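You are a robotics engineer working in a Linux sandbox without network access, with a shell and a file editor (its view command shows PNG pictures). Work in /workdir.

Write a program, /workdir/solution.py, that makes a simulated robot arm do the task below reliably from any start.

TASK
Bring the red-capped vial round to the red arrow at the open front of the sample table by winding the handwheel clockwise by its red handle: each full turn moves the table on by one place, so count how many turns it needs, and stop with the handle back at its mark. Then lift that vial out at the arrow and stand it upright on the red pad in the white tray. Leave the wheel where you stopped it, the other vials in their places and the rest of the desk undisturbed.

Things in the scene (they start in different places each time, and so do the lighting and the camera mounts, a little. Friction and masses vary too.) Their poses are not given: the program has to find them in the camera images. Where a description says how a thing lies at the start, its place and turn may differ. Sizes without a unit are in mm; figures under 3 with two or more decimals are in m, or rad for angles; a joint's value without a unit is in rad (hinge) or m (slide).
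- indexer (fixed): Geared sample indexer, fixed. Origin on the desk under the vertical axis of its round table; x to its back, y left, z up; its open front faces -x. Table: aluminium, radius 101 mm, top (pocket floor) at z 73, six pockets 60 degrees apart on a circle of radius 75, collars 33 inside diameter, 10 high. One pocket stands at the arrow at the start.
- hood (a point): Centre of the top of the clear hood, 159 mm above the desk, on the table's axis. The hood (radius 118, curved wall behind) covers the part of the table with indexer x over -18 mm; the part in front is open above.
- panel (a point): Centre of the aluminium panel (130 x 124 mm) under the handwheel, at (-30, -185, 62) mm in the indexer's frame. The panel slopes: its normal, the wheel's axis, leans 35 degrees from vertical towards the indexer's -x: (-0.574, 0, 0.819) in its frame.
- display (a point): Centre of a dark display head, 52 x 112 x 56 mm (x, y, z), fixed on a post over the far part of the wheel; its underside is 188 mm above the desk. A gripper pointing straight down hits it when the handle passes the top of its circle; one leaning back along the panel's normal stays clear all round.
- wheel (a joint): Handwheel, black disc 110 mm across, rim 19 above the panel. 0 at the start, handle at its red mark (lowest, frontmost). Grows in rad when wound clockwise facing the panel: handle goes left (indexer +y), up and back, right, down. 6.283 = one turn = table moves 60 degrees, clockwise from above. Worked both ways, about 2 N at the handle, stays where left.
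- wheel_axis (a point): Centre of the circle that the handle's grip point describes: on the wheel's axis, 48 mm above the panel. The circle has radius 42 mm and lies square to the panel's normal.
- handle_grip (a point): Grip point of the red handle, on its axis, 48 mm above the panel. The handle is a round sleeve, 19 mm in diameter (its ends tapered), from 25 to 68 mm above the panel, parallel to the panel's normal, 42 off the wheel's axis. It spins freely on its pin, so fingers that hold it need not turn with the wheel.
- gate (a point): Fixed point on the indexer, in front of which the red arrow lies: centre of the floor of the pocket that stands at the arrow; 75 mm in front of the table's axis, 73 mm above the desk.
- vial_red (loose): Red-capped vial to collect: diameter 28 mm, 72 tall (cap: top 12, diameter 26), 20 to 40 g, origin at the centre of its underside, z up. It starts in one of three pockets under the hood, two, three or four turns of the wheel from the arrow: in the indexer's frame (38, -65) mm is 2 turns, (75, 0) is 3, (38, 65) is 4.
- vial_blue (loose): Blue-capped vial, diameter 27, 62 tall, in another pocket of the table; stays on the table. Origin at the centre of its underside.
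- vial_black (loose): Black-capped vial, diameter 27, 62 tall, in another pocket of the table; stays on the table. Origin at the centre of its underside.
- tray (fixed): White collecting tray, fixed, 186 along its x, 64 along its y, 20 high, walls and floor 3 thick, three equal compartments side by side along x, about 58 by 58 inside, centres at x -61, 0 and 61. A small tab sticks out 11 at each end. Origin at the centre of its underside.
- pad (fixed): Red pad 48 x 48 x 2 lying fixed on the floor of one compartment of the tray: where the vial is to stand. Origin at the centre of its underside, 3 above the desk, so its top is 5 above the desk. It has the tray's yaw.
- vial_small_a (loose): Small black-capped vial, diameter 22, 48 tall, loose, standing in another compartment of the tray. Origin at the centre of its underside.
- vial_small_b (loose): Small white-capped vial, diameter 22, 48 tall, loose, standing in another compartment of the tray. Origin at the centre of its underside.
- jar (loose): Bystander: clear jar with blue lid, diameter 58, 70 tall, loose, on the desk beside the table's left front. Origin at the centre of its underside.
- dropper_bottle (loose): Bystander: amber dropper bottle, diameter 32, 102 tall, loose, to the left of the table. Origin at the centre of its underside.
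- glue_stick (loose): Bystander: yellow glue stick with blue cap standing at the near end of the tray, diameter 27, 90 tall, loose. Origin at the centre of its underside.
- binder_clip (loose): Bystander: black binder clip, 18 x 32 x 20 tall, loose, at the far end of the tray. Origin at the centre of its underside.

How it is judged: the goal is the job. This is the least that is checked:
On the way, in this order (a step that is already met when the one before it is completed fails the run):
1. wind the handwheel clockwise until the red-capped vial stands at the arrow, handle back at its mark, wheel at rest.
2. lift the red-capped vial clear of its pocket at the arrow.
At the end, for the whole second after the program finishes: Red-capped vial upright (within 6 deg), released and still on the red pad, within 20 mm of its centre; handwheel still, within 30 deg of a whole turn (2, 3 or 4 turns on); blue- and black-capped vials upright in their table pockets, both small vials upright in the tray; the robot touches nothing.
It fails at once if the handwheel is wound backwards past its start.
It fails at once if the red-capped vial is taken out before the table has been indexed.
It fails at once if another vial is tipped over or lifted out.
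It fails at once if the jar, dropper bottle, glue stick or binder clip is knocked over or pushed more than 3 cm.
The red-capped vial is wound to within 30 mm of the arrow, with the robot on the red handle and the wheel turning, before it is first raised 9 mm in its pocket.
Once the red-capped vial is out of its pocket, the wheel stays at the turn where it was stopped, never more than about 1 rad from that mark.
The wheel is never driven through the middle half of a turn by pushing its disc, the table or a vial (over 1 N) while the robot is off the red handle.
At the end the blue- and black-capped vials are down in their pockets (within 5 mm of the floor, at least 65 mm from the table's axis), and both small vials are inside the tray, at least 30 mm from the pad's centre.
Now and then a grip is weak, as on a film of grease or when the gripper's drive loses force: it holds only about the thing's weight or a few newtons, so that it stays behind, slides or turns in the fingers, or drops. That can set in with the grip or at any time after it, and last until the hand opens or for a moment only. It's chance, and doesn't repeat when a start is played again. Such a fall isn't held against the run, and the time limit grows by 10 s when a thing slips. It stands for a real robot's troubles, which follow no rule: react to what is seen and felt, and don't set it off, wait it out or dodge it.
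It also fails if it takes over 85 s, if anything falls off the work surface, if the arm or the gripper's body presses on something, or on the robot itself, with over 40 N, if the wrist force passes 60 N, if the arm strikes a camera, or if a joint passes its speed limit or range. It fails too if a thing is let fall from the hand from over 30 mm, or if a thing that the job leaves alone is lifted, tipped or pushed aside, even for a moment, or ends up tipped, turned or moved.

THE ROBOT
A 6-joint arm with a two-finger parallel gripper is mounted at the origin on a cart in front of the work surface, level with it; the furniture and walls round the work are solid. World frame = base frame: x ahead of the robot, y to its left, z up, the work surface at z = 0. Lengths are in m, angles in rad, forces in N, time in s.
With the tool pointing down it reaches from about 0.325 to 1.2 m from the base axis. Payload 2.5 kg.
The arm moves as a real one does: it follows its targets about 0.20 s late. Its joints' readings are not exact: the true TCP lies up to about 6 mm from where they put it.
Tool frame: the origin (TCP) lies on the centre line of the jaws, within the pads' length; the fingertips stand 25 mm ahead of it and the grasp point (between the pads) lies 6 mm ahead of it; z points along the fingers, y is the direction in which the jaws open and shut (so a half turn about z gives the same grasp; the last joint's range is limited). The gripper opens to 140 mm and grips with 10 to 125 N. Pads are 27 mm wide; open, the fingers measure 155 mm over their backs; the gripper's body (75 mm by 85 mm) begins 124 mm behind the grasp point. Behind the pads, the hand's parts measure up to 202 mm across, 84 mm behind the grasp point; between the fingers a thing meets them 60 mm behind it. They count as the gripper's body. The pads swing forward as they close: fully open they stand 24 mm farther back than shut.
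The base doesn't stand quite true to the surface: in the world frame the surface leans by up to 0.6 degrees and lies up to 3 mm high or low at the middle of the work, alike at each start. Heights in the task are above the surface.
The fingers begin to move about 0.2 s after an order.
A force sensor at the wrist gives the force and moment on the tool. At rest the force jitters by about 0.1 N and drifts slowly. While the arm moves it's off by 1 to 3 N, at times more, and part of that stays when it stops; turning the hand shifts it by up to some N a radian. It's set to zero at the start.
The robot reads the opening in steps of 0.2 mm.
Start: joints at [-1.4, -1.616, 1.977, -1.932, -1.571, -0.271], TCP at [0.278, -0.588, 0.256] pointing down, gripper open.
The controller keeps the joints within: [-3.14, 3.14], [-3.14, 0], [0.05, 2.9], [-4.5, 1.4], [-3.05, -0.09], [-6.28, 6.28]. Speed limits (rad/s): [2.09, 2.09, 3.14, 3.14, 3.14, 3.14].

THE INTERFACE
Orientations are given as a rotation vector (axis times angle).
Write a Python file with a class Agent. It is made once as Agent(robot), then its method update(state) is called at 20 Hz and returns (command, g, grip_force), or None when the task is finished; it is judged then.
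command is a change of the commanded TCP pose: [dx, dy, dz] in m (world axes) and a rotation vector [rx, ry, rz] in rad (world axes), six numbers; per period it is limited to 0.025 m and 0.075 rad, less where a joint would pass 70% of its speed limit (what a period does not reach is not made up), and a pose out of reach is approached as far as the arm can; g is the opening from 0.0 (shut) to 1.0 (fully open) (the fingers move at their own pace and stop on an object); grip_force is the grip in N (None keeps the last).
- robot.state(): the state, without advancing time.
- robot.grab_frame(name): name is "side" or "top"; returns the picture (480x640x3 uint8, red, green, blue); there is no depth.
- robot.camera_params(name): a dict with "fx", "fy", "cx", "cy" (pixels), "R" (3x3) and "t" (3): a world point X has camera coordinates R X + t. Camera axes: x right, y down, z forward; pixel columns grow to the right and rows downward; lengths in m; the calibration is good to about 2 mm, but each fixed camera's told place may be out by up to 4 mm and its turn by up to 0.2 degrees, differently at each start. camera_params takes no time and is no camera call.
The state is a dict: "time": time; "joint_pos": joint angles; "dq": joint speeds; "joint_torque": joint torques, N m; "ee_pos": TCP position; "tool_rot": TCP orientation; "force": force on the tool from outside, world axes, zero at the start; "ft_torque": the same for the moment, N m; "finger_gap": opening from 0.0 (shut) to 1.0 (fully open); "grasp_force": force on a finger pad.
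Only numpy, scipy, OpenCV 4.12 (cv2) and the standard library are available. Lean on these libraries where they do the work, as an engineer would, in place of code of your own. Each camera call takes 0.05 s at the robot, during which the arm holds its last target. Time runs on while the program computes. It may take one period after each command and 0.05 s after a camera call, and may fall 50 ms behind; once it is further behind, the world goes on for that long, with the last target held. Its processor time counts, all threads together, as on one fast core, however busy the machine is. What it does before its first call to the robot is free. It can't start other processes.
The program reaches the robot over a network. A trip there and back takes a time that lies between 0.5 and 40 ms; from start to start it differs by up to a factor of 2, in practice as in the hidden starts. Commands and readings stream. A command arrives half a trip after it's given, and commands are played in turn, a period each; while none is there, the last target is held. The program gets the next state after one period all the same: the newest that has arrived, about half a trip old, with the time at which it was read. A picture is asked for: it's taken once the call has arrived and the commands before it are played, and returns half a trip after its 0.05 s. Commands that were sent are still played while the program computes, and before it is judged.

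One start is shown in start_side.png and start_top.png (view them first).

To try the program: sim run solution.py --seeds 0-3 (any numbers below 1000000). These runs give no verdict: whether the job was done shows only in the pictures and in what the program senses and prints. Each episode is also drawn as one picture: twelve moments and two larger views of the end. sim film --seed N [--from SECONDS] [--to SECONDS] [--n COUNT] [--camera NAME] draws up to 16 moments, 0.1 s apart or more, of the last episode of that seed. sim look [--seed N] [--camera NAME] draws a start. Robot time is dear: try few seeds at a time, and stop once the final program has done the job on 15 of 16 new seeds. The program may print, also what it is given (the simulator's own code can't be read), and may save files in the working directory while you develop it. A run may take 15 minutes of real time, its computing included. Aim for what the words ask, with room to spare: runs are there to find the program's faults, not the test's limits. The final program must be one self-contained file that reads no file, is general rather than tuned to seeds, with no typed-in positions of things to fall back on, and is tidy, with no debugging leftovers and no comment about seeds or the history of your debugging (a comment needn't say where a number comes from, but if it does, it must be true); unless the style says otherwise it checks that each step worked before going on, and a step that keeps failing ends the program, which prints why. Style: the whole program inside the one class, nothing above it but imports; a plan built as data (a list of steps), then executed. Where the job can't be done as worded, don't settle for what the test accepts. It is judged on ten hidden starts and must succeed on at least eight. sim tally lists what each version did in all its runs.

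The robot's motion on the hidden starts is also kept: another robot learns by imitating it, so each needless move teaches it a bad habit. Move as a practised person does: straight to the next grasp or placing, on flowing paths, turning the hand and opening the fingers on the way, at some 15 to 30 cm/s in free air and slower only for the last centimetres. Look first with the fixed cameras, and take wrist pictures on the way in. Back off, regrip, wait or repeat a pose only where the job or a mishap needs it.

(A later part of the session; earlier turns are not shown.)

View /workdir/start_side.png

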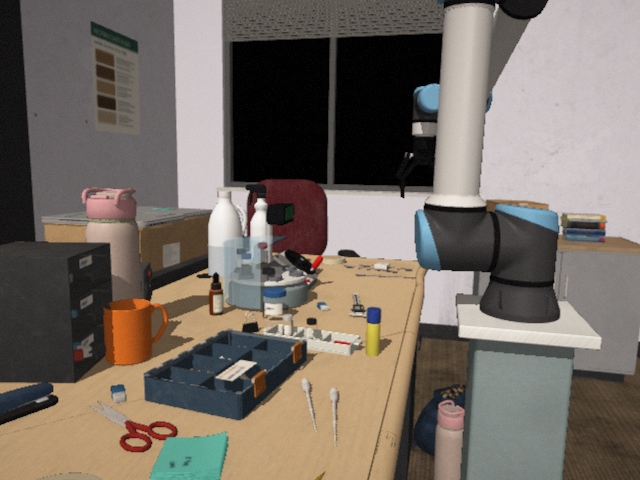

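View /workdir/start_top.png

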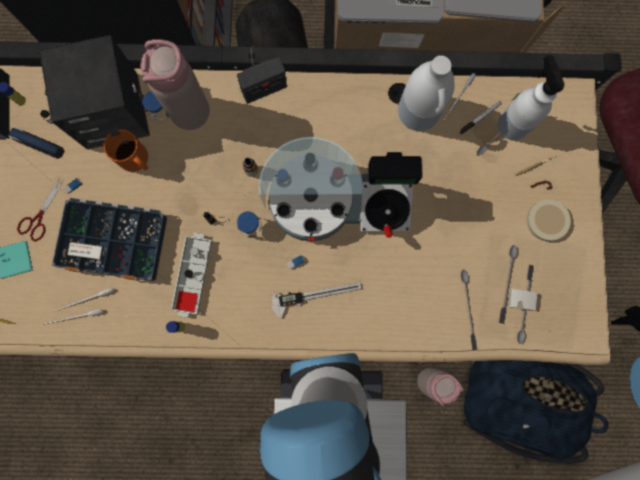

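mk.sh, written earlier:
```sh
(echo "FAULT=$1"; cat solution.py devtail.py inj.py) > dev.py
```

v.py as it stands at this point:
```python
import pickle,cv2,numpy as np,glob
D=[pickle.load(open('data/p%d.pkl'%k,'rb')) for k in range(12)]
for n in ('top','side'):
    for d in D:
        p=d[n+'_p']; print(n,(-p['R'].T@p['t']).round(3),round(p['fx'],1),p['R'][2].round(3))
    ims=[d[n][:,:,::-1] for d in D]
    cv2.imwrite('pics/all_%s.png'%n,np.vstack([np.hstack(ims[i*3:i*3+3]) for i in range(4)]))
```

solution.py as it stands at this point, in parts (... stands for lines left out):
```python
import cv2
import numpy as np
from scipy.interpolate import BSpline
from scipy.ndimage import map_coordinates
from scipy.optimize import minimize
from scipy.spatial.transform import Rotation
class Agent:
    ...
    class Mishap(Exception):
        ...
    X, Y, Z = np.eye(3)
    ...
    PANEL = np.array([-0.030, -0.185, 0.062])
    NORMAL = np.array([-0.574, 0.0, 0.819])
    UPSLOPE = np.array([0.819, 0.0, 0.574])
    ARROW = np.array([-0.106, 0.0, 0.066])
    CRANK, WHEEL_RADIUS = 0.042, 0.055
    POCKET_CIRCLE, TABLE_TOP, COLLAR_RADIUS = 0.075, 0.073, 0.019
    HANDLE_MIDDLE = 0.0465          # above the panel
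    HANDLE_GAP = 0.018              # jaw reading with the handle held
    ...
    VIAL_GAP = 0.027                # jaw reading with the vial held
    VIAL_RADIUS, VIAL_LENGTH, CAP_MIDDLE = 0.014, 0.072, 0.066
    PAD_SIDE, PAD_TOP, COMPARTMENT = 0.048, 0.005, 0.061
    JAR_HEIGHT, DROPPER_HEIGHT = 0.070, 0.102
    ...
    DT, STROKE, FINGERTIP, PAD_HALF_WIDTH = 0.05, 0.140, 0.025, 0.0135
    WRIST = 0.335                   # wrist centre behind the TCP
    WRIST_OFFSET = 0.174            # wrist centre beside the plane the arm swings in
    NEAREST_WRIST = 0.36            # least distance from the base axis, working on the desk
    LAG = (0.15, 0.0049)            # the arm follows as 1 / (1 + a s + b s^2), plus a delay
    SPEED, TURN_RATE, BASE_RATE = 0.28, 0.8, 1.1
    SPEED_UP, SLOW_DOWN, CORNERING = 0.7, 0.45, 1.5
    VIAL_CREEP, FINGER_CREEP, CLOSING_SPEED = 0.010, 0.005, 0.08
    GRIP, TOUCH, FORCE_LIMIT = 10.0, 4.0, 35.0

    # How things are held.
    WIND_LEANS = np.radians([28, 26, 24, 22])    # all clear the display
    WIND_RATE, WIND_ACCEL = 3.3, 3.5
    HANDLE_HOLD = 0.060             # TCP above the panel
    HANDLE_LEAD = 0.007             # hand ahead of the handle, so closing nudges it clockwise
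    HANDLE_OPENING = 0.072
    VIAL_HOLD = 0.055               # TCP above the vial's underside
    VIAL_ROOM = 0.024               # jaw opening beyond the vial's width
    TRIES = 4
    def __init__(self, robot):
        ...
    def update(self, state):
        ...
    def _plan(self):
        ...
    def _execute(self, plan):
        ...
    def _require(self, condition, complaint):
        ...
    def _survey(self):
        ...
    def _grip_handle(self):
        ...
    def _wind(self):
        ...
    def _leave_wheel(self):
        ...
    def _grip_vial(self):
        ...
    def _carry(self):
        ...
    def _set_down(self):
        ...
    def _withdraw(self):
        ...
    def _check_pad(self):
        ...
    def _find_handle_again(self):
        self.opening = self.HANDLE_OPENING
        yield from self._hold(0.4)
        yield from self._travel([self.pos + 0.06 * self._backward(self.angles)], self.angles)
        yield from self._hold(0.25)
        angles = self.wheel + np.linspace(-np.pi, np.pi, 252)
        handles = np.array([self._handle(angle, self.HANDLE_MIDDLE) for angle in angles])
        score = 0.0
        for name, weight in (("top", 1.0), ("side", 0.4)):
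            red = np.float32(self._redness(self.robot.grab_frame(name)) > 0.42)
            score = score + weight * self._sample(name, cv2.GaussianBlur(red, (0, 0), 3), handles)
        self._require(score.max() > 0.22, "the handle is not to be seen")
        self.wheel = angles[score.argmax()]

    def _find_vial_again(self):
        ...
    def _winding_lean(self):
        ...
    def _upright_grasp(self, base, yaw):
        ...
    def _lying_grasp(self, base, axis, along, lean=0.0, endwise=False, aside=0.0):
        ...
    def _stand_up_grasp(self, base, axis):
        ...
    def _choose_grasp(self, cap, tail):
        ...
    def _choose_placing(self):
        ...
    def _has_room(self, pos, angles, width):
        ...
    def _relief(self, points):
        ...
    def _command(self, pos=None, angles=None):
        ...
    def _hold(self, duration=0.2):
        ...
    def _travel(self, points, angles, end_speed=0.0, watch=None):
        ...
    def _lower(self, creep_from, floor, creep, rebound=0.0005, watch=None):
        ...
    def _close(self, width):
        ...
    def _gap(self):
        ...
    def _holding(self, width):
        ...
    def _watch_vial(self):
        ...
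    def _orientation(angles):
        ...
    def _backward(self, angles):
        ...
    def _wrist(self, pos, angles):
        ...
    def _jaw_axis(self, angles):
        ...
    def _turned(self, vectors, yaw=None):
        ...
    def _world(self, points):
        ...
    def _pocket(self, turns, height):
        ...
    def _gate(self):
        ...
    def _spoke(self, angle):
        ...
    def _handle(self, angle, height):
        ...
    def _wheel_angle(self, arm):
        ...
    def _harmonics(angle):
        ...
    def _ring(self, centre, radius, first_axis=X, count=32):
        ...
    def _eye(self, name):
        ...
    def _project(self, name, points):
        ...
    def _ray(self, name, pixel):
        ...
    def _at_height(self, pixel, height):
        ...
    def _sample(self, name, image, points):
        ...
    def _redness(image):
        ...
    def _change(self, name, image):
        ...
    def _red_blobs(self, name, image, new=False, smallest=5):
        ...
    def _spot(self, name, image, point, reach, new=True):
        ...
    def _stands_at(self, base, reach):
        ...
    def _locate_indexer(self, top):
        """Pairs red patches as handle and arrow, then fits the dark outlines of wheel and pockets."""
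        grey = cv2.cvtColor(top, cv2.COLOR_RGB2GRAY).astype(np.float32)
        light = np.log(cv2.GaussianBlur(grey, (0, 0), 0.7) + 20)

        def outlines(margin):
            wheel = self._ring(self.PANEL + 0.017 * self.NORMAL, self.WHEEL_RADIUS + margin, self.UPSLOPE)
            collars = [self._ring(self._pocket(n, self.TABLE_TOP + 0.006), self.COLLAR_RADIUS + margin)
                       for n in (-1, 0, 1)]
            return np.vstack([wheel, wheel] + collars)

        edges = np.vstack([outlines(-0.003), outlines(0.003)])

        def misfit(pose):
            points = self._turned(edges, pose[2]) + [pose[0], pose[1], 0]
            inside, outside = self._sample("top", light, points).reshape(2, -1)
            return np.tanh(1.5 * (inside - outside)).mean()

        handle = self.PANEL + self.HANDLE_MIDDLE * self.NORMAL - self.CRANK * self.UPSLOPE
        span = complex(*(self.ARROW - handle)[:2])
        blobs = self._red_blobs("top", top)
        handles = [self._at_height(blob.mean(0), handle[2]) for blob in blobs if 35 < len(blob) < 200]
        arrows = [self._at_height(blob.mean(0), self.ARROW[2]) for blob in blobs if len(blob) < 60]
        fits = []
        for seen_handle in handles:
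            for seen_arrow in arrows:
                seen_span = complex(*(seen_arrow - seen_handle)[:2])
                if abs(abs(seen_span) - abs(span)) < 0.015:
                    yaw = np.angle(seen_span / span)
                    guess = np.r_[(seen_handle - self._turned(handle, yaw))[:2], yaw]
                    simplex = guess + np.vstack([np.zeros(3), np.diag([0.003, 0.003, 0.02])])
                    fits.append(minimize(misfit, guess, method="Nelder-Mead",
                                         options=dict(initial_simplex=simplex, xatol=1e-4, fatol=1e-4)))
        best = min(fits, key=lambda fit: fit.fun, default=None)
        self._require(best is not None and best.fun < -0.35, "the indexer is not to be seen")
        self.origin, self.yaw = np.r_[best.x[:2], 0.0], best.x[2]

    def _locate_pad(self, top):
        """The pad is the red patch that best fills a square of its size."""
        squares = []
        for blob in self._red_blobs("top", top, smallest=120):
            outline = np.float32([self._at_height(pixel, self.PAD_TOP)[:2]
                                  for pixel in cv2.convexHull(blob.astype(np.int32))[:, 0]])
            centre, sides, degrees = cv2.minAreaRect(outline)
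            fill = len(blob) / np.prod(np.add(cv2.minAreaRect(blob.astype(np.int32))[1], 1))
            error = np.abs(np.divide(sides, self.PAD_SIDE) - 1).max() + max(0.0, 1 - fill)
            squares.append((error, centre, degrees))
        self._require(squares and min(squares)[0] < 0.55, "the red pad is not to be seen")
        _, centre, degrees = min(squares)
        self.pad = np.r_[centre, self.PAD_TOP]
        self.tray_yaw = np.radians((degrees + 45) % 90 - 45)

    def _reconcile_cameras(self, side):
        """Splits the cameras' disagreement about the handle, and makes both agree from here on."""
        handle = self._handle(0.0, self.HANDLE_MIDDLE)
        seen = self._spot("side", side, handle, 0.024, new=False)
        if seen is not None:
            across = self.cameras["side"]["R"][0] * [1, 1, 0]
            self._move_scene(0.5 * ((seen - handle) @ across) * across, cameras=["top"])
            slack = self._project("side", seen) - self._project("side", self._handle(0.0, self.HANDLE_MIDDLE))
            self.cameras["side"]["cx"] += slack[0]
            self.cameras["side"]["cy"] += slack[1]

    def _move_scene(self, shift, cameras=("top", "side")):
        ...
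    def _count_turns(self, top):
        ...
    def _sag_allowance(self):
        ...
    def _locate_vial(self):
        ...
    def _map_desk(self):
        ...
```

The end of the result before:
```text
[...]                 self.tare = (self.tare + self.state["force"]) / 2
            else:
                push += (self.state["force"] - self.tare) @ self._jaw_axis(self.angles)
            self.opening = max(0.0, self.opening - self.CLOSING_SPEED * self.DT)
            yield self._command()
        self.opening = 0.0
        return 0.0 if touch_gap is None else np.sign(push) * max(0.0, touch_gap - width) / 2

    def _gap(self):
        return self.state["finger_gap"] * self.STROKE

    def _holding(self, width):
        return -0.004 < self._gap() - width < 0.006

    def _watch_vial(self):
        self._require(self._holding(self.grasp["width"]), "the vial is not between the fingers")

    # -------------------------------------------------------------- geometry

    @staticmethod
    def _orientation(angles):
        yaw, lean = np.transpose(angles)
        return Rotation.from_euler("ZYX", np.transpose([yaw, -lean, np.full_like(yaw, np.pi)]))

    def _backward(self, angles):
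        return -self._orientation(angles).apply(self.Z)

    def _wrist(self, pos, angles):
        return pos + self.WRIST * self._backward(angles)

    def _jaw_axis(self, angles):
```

```bash
cd /workdir; python3 - <<'E'
s=open('solution.py').read()
def between(a,b,new):
    global s
    i=s.index(a);j=s.index(b,i) if b else len(s)
    s=s[:i]+new+s[j:]
def R(a,b):
    global s
    assert a in s,a
    s=s.replace(a,b)
R("10.0, 4.0, 35.0","10.0, 8.0, 35.0")
R("self._travel([self.pos + 0.06 * self._backward(self.angles)], self.angles)","self._travel([self.pos + 0.07 * self._turned(self.NORMAL)], self.angles)")
R('"""Pairs red patches as handle and arrow, then fits the dark outlines of wheel and pockets."""','"""Tries each red patch as the handle and fits the dark outlines of wheel and pockets round it."""')
between("        span = complex(","        self.origin, self.yaw = np.r_[best",'''        handles = [self._at_height(blob.mean(0), handle[2]) for blob in self._red_blobs("top", top) if 30 < len(blob) < 200]
        guesses = [np.r_[(seen - self._turned(handle, yaw))[:2], yaw]
                   for seen in handles for yaw in np.arange(-0.7, 0.7, 0.025)]
        self._require(guesses, "the red handle is not to be seen")
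        guess = min(guesses, key=misfit)
        simplex = guess + np.vstack([np.zeros(3), np.diag([0.003, 0.003, 0.02])])
        best = minimize(misfit, guess, method="Nelder-Mead",
                        options=dict(initial_simplex=simplex, xatol=1e-4, fatol=1e-4))
        self._require(best.fun < -0.35, "the indexer is not to be seen")
'''.replace(' for blob in self._red_blobs("top", top) if 30','\n                   for blob in self._red_blobs("top", top) if 30'))
R("inside, outside = self._sample(\"top\", light, points).reshape(2, -1)\n            return np.tanh(1.5 * (inside - outside)).mean()",
  "inside, outside = self._sample(\"top\", light, points).reshape(2, -1)\n            return np.tanh(1.5 * (inside - outside)).mean()")
open('solution.py','w').write(s)
E
cat > stress.py <<'E'
import pickle,numpy as np,glob,io,contextlib,time,cv2
from solution import Agent
S=[]
for k in range(12):
    d=pickle.load(open('data/p%d.pkl'%k,'rb'));S.append((d['state'],{n:d[n+'_p'] for n in('top','side')},{n:d[n] for n in('top','side')}))
for f in glob.glob('logs/*.pkl'):
    d=pickle.load(open(f,'rb'));S.append((d['log'][0],d['raw'],{n:im for t,n,im in d['snaps'][:2]}))
rng=np.random.default_rng(0)
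for st,c,ims in S:
    res=[]
    for g,h,sig in [((1,1,1),0,0),((.55,.55,.55),0,2),((1.35,1.35,1.35),0,2),((.88,1,1.12),0,2),((1.12,1,.85),0,2),((.85,.85,.85),14,3)]:
        class R:
            def state(s): return st
            def camera_params(s,n): return c[n]
            def grab_frame(s,n): return np.clip(ims[n]*np.array(g)+h+rng.normal(0,sig,ims[n].shape),0,255).astype(np.uint8)
        a=Agent(R())
        try:
            with contextlib.redirect_stdout(io.StringIO()): list(a._survey())
            v=np.r_[a._handle(0,.06)[:2],a.pad[:2],a.yaw*.2,a.tray_yaw*.05]*1e3
            if not res: v0,n0=v,a.turns
            res.append('%.1f%s'%(np.abs(v-v0).max(),'' if a.turns==n0 else '!!'))
        except Agent.Mishap as e: res.append(str(e))
    print(a.origin.round(3),n0,res)
E
python3 stress.py
```

```text
[ 0.629 -0.112  0.   ] 3 ['0.0', '0.2', '2.4', '0.5', '0.3', '0.4']
[0.618 0.092 0.   ] 2 ['0.0', '1.2', '1.2', '1.4', '0.7', '0.4']
[ 0.619 -0.06   0.   ] 3 ['0.0', '0.2', '0.1', '0.3', '0.6', '0.2']
[0.579 0.037 0.   ] 2 ['0.0', '0.2', '0.1', '0.5', '0.4', '0.4']
[0.615 0.048 0.   ] 4 ['0.0', '0.5', '1.2', '0.2', '0.3', '0.2']
[0.612 0.031 0.   ] 3 ['0.0', '3.5', '0.4', '3.4', '3.5', '3.4']
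[ 0.63  -0.013  0.   ] 3 ['0.0', '0.2', '0.1', '1.4', '1.3', '0.2']
[ 0.585 -0.095  0.   ] 3 ['0.0', '1.2', '0.0', '0.7', '1.6', '1.7']
[0.575 0.084 0.   ] 3 ['0.0', '0.1', '0.1', '0.8', '1.2', '0.9']
[ 0.649 -0.027  0.   ] 2 ['0.0', '0.3', '0.7', '0.7', '1.0', '0.7']
[ 0.617 -0.025  0.   ] 3 ['0.0', '0.1', '0.6', '0.8', '0.4', '0.3']
[0.602 0.055 0.   ] 4 ['0.0', '0.2', '0.8', '0.2', '0.2', '0.3']
[ 0.614 -0.076  0.   ] 3 ['0.0', '0.2', '1.1', '0.2', '0.4', '1.1']
[0.579 0.036 0.   ] 2 ['0.0', '0.1', '0.0', '0.5', '0.4', '0.4']
[ 0.589 -0.15   0.   ] 3 ['0.0', '0.4', '0.1', '0.4', '1.0', '0.3']
[ 0.62  -0.138  0.   ] 4 ['0.0', '0.1', '0.7', '1.6', '0.3', '0.9']
[0.615 0.048 0.   ] 4 ['0.0', '0.4', '1.2', '0.3', '0.3', '0.3']
[0.602 0.055 0.   ] 4 ['0.0', '1.7', '0.2', '0.2', '0.2', '1.2']
[0.558 0.037 0.   ] 4 ['0.0', '0.2', '0.6', '3.6', '0.2', '0.6']
[0.583 0.024 0.   ] 4 ['0.0', '0.3', '0.0', '0.2', '0.3', '0.4']
[0.611 0.007 0.   ] 3 ['0.0', '0.1', '0.9', '0.3', '0.5', '0.2']
[ 0.529 -0.004  0.   ] 2 ['0.0', '0.4', '0.1', '1.3', '0.3', '0.3']
[ 0.629 -0.112  0.   ] 3 ['0.0', '0.7', '0.7', '0.5', '0.3', '2.4']
[0.618 0.092 0.   ] 2 ['0.0', '1.2', '1.2', '0.1', '3.5', '0.1']
[ 0.636 -0.003  0.   ] 2 ['0.0', '0.4', '0.3', '3.8', '3.8', '0.5']
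```

```bash
cd /workdir; python3 - <<'E'
s=open('solution.py').read()
def between(a,b,new):
    global s
    i=s.index(a);j=s.index(b,i) if b else len(s)
    s=s[:i]+new+s[j:]
between("    def _locate_pad(","    def _reconcile_cameras",'''    def _locate_pad(self, top):
        """The pad is the red patch whose moments are nearest those of a square of its size."""
        squares = []
        for blob in self._red_blobs("top", top, smallest=120):
            points = np.array([self._at_height(pixel, self.PAD_TOP) for pixel in blob])
            spread = (points - points.mean(0)) @ [1, 1j, 0]
            side = np.sqrt(6 * np.mean(np.abs(spread) ** 2))
            corners = -np.mean(spread ** 4) / np.mean(np.abs(spread) ** 4)    # 3/7 for an unturned square
            error = abs(side / self.PAD_SIDE - 1) + abs(abs(corners) - 3 / 7)
            squares.append((error, points.mean(0), np.angle(corners) / 4))
        error, self.pad, self.tray_yaw = min(squares, key=lambda square: square[0], default=(1.0, None, None))
        self._require(error < 0.35, "the red pad is not to be seen")

''')
open('solution.py','w').write(s)
open('/tmp/sol_dbg.py','w').write(s.replace("        error, self.pad,","        import sys; print(sorted(round(float(q[0]),2) for q in squares)[:2],end='',file=sys.stderr)\n        error, self.pad,"))
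E
sed 's/from solution/import sys; sys.path.insert(0,"\/tmp")\nfrom sol_dbg/' stress.py > /tmp/st.py; python3 -u /tmp/st.py 2>&1 | cut -c1-170
sh mk.sh "{'9582':('carry the vial',0.0,.3,29),'3732':('carry the vial',.8,.1,28.5),'3476':('wind the wheel',1.15,.5,60),'6438':('wind the wheel',0.8,.2,22)}"; sim run dev.py --seeds 1,4,24,27 | grep -v -E "shift|turns|printed"
```

```text
[0.07, 0.75][0.07, 0.13][0.07, 0.78][0.08][0.05, 0.75][0.08][ 0.629 -0.112  0.   ] 3 ['0.0', '0.5', '0.3', '0.6', '0.4', '0.3']
[0.14, 0.8][0.14, 0.24][0.13, 0.78][0.13][0.14, 0.76][0.14][0.618 0.092 0.   ] 2 ['0.0', '0.3', '0.1', '0.3', '0.3', '0.7']
[0.13, 0.66][0.08, 0.09][0.1, 0.64][0.15][0.08, 0.8][0.16][ 0.619 -0.06   0.   ] 3 ['0.0', '206.2', '0.2', '0.4', '0.7', '0.2']
[0.06, 1.05][0.09][0.07][0.12][0.04][0.09][0.579 0.037 0.   ] 2 ['0.0', '0.5', '0.1', '0.5', '0.3', '0.6']
[0.1, 0.28][0.07, 0.23][0.1, 0.76][0.1][0.04, 0.77][0.11][0.615 0.048 0.   ] 4 ['0.0', '0.3', '0.6', '0.3', '0.1', '0.3']
[0.1, 0.16][0.1][0.09, 0.29][0.14][0.13, 1.35][0.14][0.612 0.031 0.   ] 3 ['0.0', '1.1', '0.4', '1.1', '0.7', '1.1']
[0.11][0.11][0.12][0.09][0.07][0.08][ 0.63  -0.013  0.   ] 3 ['0.0', '0.9', '0.1', '1.1', '1.3', '1.0']
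[0.08][0.07, 0.34][0.07][0.09][0.07][0.08][ 0.585 -0.095  0.   ] 3 ['0.0', '0.6', '0.1', '0.2', '0.4', '0.6']
[0.04, 0.45][0.07, 0.35][0.04, 0.76][0.08][0.03, 0.72][0.07][0.575 0.084 0.   ] 3 ['0.0', '0.6', '0.1', '1.1', '1.0', '0.3']
[0.09, 1.34][0.11][0.08][0.14][0.06, 0.74][0.12][ 0.649 -0.027  0.   ] 2 ['0.0', '0.5', '0.6', '0.6', '0.9', '0.5']
[0.06, 0.63][0.07, 0.14][0.05, 0.4][0.08][0.04, 0.79][0.06][ 0.617 -0.025  0.   ] 3 ['0.0', '0.2', '0.2', '0.5', '0.3', '0.2']
[0.06, 0.78][0.08, 1.27][0.05, 0.75][0.1][0.04, 0.76][0.07][0.602 0.055 0.   ] 4 ['0.0', '0.1', '0.2', '0.1', '0.2', '0.5']
[0.05][0.06, 0.47][0.05][0.08][0.06][0.09][ 0.614 -0.076  0.   ] 3 ['0.0', '0.4', '0.2', '0.3', '0.2', '0.2']
[0.06, 1.05][0.08][0.06][0.11][0.05][0.07][0.579 0.036 0.   ] 2 ['0.0', '0.1', '0.3', '0.6', '0.3', '0.5']
[0.07, 0.66][0.07, 0.23][0.07, 0.65][0.1, 0.58][0.07, 0.72][0.1, 0.22][ 0.589 -0.15   0.   ] 3 ['0.0', '0.4', '0.1', '0.4', '0.8', '0.3']
[0.04, 0.75][0.04, 0.23][0.03, 0.73][0.07][0.04, 0.79][0.06][ 0.62  -0.138  0.   ] 4 ['0.0', '0.1', '0.2', '0.2', '0.3', '0.2']
[0.1, 0.28][0.1, 0.15][0.09, 0.76][0.1][0.04, 0.77][0.1][0.615 0.048 0.   ] 4 ['0.0', '0.1', '0.6', '0.5', '0.1', '0.3']
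[0.06, 0.78][0.07, 0.1][0.04, 0.76][0.1][0.05, 0.78][0.09][0.602 0.055 0.   ] 4 ['0.0', '0.4', '0.2', '0.3', '0.4', '0.9']
[0.07][0.08][0.08][0.11][0.02, 1.23][0.11][0.558 0.037 0.   ] 4 ['0.0', '0.2', '0.2', '0.3', '0.8', '0.4']
[0.05, 0.4][0.06, 0.4][0.05, 0.77][0.1][0.04, 0.78][0.05][0.583 0.024 0.   ] 4 ['0.0', '0.1', '0.0', '0.6', '0.7', '0.3']
[0.08, 0.94][0.12][0.1, 1.38][0.14][0.08, 0.77][0.14][0.611 0.007 0.   ] 3 ['0.0', '0.2', '0.3', '0.3', '0.3', '1.0']
[0.05, 0.21][0.08][0.04, 1.27][0.1][0.02][0.09][ 0.529 -0.004  0.   ] 2 ['0.0', '0.3', '0.2', '0.7', '0.3', '0.3']
[0.07, 0.75][0.08, 0.83][0.08, 0.76][0.08][0.05, 0.78][0.1][ 0.629 -0.112  0.   ] 3 ['0.0', '0.2', '0.3', '0.3', '0.5', '0.4']
[0.14, 0.8][0.1, 0.12][0.13, 0.77][0.13, 0.34][0.15, 0.77][0.12][0.618 0.092 0.   ] 2 ['0.0', '1135.4', '0.1', '0.4', '1.0', '0.5']
[0.1][0.09, 0.26][0.1, 0.26][0.16][0.1, 0.71][0.13][ 0.636 -0.003  0.   ] 2 ['0.0', '0.5', '0.3', '0.5', '0.3', '0.5']
seed 1: ran (19.55 s)
  peaks (forces smoothed over 0.04 s; joint_speed as a share of its limit): {'wrist_N': 21.22, 'joint_speed': 0.45}
    close offset -18.3 gap 18.2
    close offset 1.3 gap 26.9
    inject ('carry the vial', 0.0, 0.3, 29) 11.3917
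    11.9 s, carry the vial: the vial is not between the fingers
    close offset 1.3 gap 27.4
    sag allowance 0.0 0
    lower True z 62.1
    Done: the red-capped vial stands on the pad.
    log 9582 F [('grip the ', 3), ('wind the ', 22), ('leave the', 1), ('grip the ', 4), ('carry the', 3), ('recover', 3), ('set the v', 23), ('withdraw', 3), ('check the', 2)] q3max 2.61 cpu 0.169
seed 4: ran (46.28 s, 0.2 s of it while the program computed)
  peaks (forces smoothed over 0.04 s; joint_speed as a share of its limit): {'wrist_N': 19.39, 'joint_speed': 0.53}
    close offset -14.3 gap 18.2
    close offset 1.3 gap 27.1
    inject ('carry the vial', 0.8, 0.1, 28.5) 11.9417
    12.3 s, carry the vial: the vial is not between the fingers
    vial [[0.506, 0.146, 0.014], [0.453, 1.144, 0.014]]
    grasp [0.499 0.176 0.032] [ 0.05 -0.  ] 0.072
    lower False z 32.0
    close offset 0.0 gap 71.3
    lower True z 33.6
    27.4 s, withdraw: the vial now lies free but has yet to be stood up
    vial [[0.352, 0.391, 0.014], [1.351, 0.443, 0.014]]
    grasp [0.368 0.392 0.029] [0.05 0.79] 0.027
    lower True z 30.4
    close offset -1.3 gap 26.9
    lower True z 64.0
    Done: the red-capped vial stands on the pad.
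    log 3732 F [('grip the ', 3), ('wind the ', 17), ('leave the', 3), ('grip the ', 16), ('carry the', 3), ('recover', 3), ('set the v', 20), ('withdraw', 3), ('check the', 2)] q3max 2.76 cpu 1.020
seed 24: ran (20.83 s)
  peaks (forces smoothed over 0.04 s; joint_speed as a share of its limit): {'wrist_N': 17.88, 'joint_speed': 0.52}
    close offset -16.3 gap 18.2
    inject ('wind the wheel', 1.15, 0.5, 60) 4.6333
    4.9 s, wind the wheel: the handle slipped out of the fingers
    close offset -2.4 gap 18.2
    close offset 0.0 gap 27.6
    sag allowance 0.0 0
    lower True z 62.4
    Done: the red-capped vial stands on the pad.
    log 3476 F [('grip the ', 3), ('wind the ', 18), ('recover', 2), ('leave the', 7), ('grip the ', 4), ('carry the', 4), ('set the v', 17), ('withdraw', 1), ('check the', 2)] q3max 2.74 cpu 0.278
seed 27: ran (21.38 s)
  peaks (forces smoothed over 0.04 s; joint_speed as a share of its limit): {'wrist_N': 21.76, 'joint_speed': 0.44}
    close offset -10.3 gap 18.2
    inject ('wind the wheel', 0.8, 0.2, 22) 4.3333
    4.9 s, wind the wheel: the handle slipped out of the fingers
    close offset 0.0 gap 18.2
    close offset 1.3 gap 26.9
    sag allowance 0.0 0
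    lower True z 62.3
    Done: the red-capped vial stands on the pad.
    log 6438 F [('grip the ', 3), ('wind the ', 23), ('recover', 3), ('leave the', 6), ('grip the ', 4), ('carry the', 4), ('set the v', 21), ('withdraw', 3), ('check the', 2)] q3max 2.63 cpu 0.162
seed 1 drawn, picture: /workdir/pics/film_43_1.png
seed 4 drawn, picture: /workdir/pics/film_43_4.png
seed 24 drawn, picture: /workdir/pics/film_43_24.png
seed 27 drawn, picture: /workdir/pics/film_43_27.png
4 run
```

```bash
cd /workdir; python3 - <<'E'
s=open('solution.py').read()
def between(a,b,new):
    global s
    i=s.index(a);j=s.index(b,i) if b else len(s)
    s=s[:i]+new+s[j:]
between("    def _locate_pad(","    def _reconcile_cameras",'''    def _locate_pad(self, top):
        """The pad is the red patch most like a solid square of its size with a pale surround."""
        red, _, blue = cv2.split(top.astype(np.float32))
        pale = np.float32((blue > 0.6 * red) & (blue > 0.5 * np.median(blue)))
        squares = []
        for blob in self._red_blobs("top", top, smallest=120):
            points = np.array([self._at_height(pixel, self.PAD_TOP) for pixel in blob])
            centre = points.mean(0)
            spread = (points - centre) @ [1, 1j, 0]
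            side = np.sqrt(6 * np.mean(np.abs(spread) ** 2))
            corners = -np.mean(spread ** 4) / np.mean(np.abs(spread) ** 4)    # 3/7 for an unturned square
            filled = len(blob) / (6 * blob.var(0).sum())
            surround = self._sample("top", pale, self._ring(centre, 0.036)).mean()
            error = np.abs([side / self.PAD_SIDE - 1, abs(corners) - 3 / 7, filled - 1, surround - 1]).sum()
            squares.append((error, centre, np.angle(corners) / 4))
        error, self.pad, self.tray_yaw = min(squares, key=lambda square: square[0], default=(np.inf, None, None))
        self._require(error < 0.9, "the red pad is not to be seen")

''')
open('solution.py','w').write(s)
open('/tmp/sol_dbg.py','w').write(s.replace("        error, self.pad,","        import sys; print(sorted(round(float(q[0]),2) for q in squares)[:2],end='',file=sys.stderr)\n        error, self.pad,"))
E
python3 -u /tmp/st.py 2>&1 | cut -c1-170
```

View /workdir/pics/film_43_4.png

```text
[0.08, 1.92][0.08, 1.49][0.08, 1.96][0.09][0.28, 2.42][0.08][ 0.629 -0.112  0.   ] 3 ['0.0', '0.5', '0.3', '0.6', '0.4', '0.3']
[0.2, 2.38][0.22, 1.89][0.19, 2.32][0.13][0.44, 2.42][0.14][0.618 0.092 0.   ] 2 ['0.0', '0.3', '0.1', '0.3', '0.3', '0.7']
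[0.13, 1.81][0.23, 1.33][0.16, 1.79][0.16][0.28, 2.5][0.17][ 0.619 -0.06   0.   ] 3 ['0.0', '0.8', '0.2', '0.4', '0.7', '0.2']
[0.06, 2.54][0.1][0.07][0.12][0.22][0.09][0.579 0.037 0.   ] 2 ['0.0', '0.5', '0.1', '0.5', '0.3', '0.6']
[0.1, 1.52][0.08, 1.47][0.11, 1.94][0.11][0.21, 2.44][0.12][0.615 0.048 0.   ] 4 ['0.0', '0.3', '0.6', '0.3', '0.1', '0.3']
[0.11, 1.52][0.11][0.09, 1.29][0.14][0.41, 2.81][0.14][0.612 0.031 0.   ] 3 ['0.0', '1.1', '0.4', '1.1', '0.7', '1.1']
[0.12][0.12][0.13][0.1][0.28][0.08][ 0.63  -0.013  0.   ] 3 ['0.0', '0.9', '0.1', '1.1', '1.3', '1.0']
[0.09][0.07, 1.66][0.07][0.1][0.27][0.08][ 0.585 -0.095  0.   ] 3 ['0.0', '0.6', '0.1', '0.2', '0.4', '0.6']
[0.04, 1.92][0.08, 1.39][0.04, 1.96][0.09][0.2, 2.45][0.08][0.575 0.084 0.   ] 3 ['0.0', '0.6', '0.1', '1.1', '1.0', '0.3']
[0.09, 2.8][0.11][0.08][0.14][0.27, 2.49][0.12][ 0.649 -0.027  0.   ] 2 ['0.0', '0.5', '0.6', '0.6', '0.9', '0.5']
[0.06, 1.78][0.07, 1.56][0.06, 1.49][0.08][0.29, 2.47][0.06][ 0.617 -0.025  0.   ] 3 ['0.0', '0.2', '0.2', '0.5', '0.3', '0.2']
[0.06, 1.94][0.11, 3.05][0.06, 1.91][0.11][0.24, 2.46][0.07][0.602 0.055 0.   ] 4 ['0.0', '0.1', '0.2', '0.1', '0.2', '0.5']
[0.05][0.06, 1.58][0.06][0.09][0.25][0.1][ 0.614 -0.076  0.   ] 3 ['0.0', '0.4', '0.2', '0.3', '0.2', '0.2']
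[0.06, 2.54][0.08][0.06][0.12][0.25][0.07][0.579 0.036 0.   ] 2 ['0.0', '0.1', '0.3', '0.6', '0.3', '0.5']
[0.08, 1.83][0.08, 1.28][0.08, 1.81][0.11, 1.65][0.27, 2.29][0.11, 1.46][ 0.589 -0.15   0.   ] 3 ['0.0', '0.4', '0.1', '0.4', '0.8', '0.3']
[0.06, 2.29][0.14, 1.59][0.09, 2.29][0.07][0.44, 2.47][0.07][ 0.62  -0.138  0.   ] 4 ['0.0', '0.1', '0.2', '0.2', '0.3', '0.2']
[0.1, 1.52][0.11, 1.47][0.1, 1.95][0.11][0.22, 2.44][0.1][0.615 0.048 0.   ] 4 ['0.0', '0.1', '0.6', '0.5', '0.1', '0.3']
[0.06, 1.94][0.07, 1.41][0.04, 1.93][0.11][0.28, 2.48][0.1][0.602 0.055 0.   ] 4 ['0.0', '0.4', '0.2', '0.3', '0.4', '0.9']
[0.07][0.08][0.08][0.12][0.19, 2.92][0.11][0.558 0.037 0.   ] 4 ['0.0', '0.2', '0.2', '0.3', '0.8', '0.4']
[0.05, 1.66][0.07, 1.43][0.05, 1.89][0.1][0.22, 2.49][0.05][0.583 0.024 0.   ] 4 ['0.0', '0.1', '0.0', '0.6', '0.7', '0.3']
[0.08, 2.64][0.14][0.11, 2.95][0.15][0.33, 2.5][0.15][0.611 0.007 0.   ] 3 ['0.0', '0.2', '0.3', '0.3', '0.3', '1.0']
[0.06, 1.17][0.08][0.04, 2.8][0.1][0.03][0.09][ 0.529 -0.004  0.   ] 2 ['0.0', '0.3', '0.2', '0.7', '0.3', '0.3']
[0.08, 1.92][0.09, 2.49][0.08, 1.94][0.09][0.27, 2.47][0.11][ 0.629 -0.112  0.   ] 3 ['0.0', '0.2', '0.3', '0.3', '0.5', '0.4']
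[0.2, 2.38][0.21, 1.68][0.2, 2.23][0.14, 1.87][0.46, 2.44][0.12][0.618 0.092 0.   ] 2 ['0.0', '0.5', '0.1', '0.4', '1.0', '0.5']
[0.1][0.15, 1.46][0.1, 1.31][0.17][0.35, 2.4][0.13][ 0.636 -0.003  0.   ] 2 ['0.0', '0.5', '0.3', '0.5', '0.3', '0.5']
```

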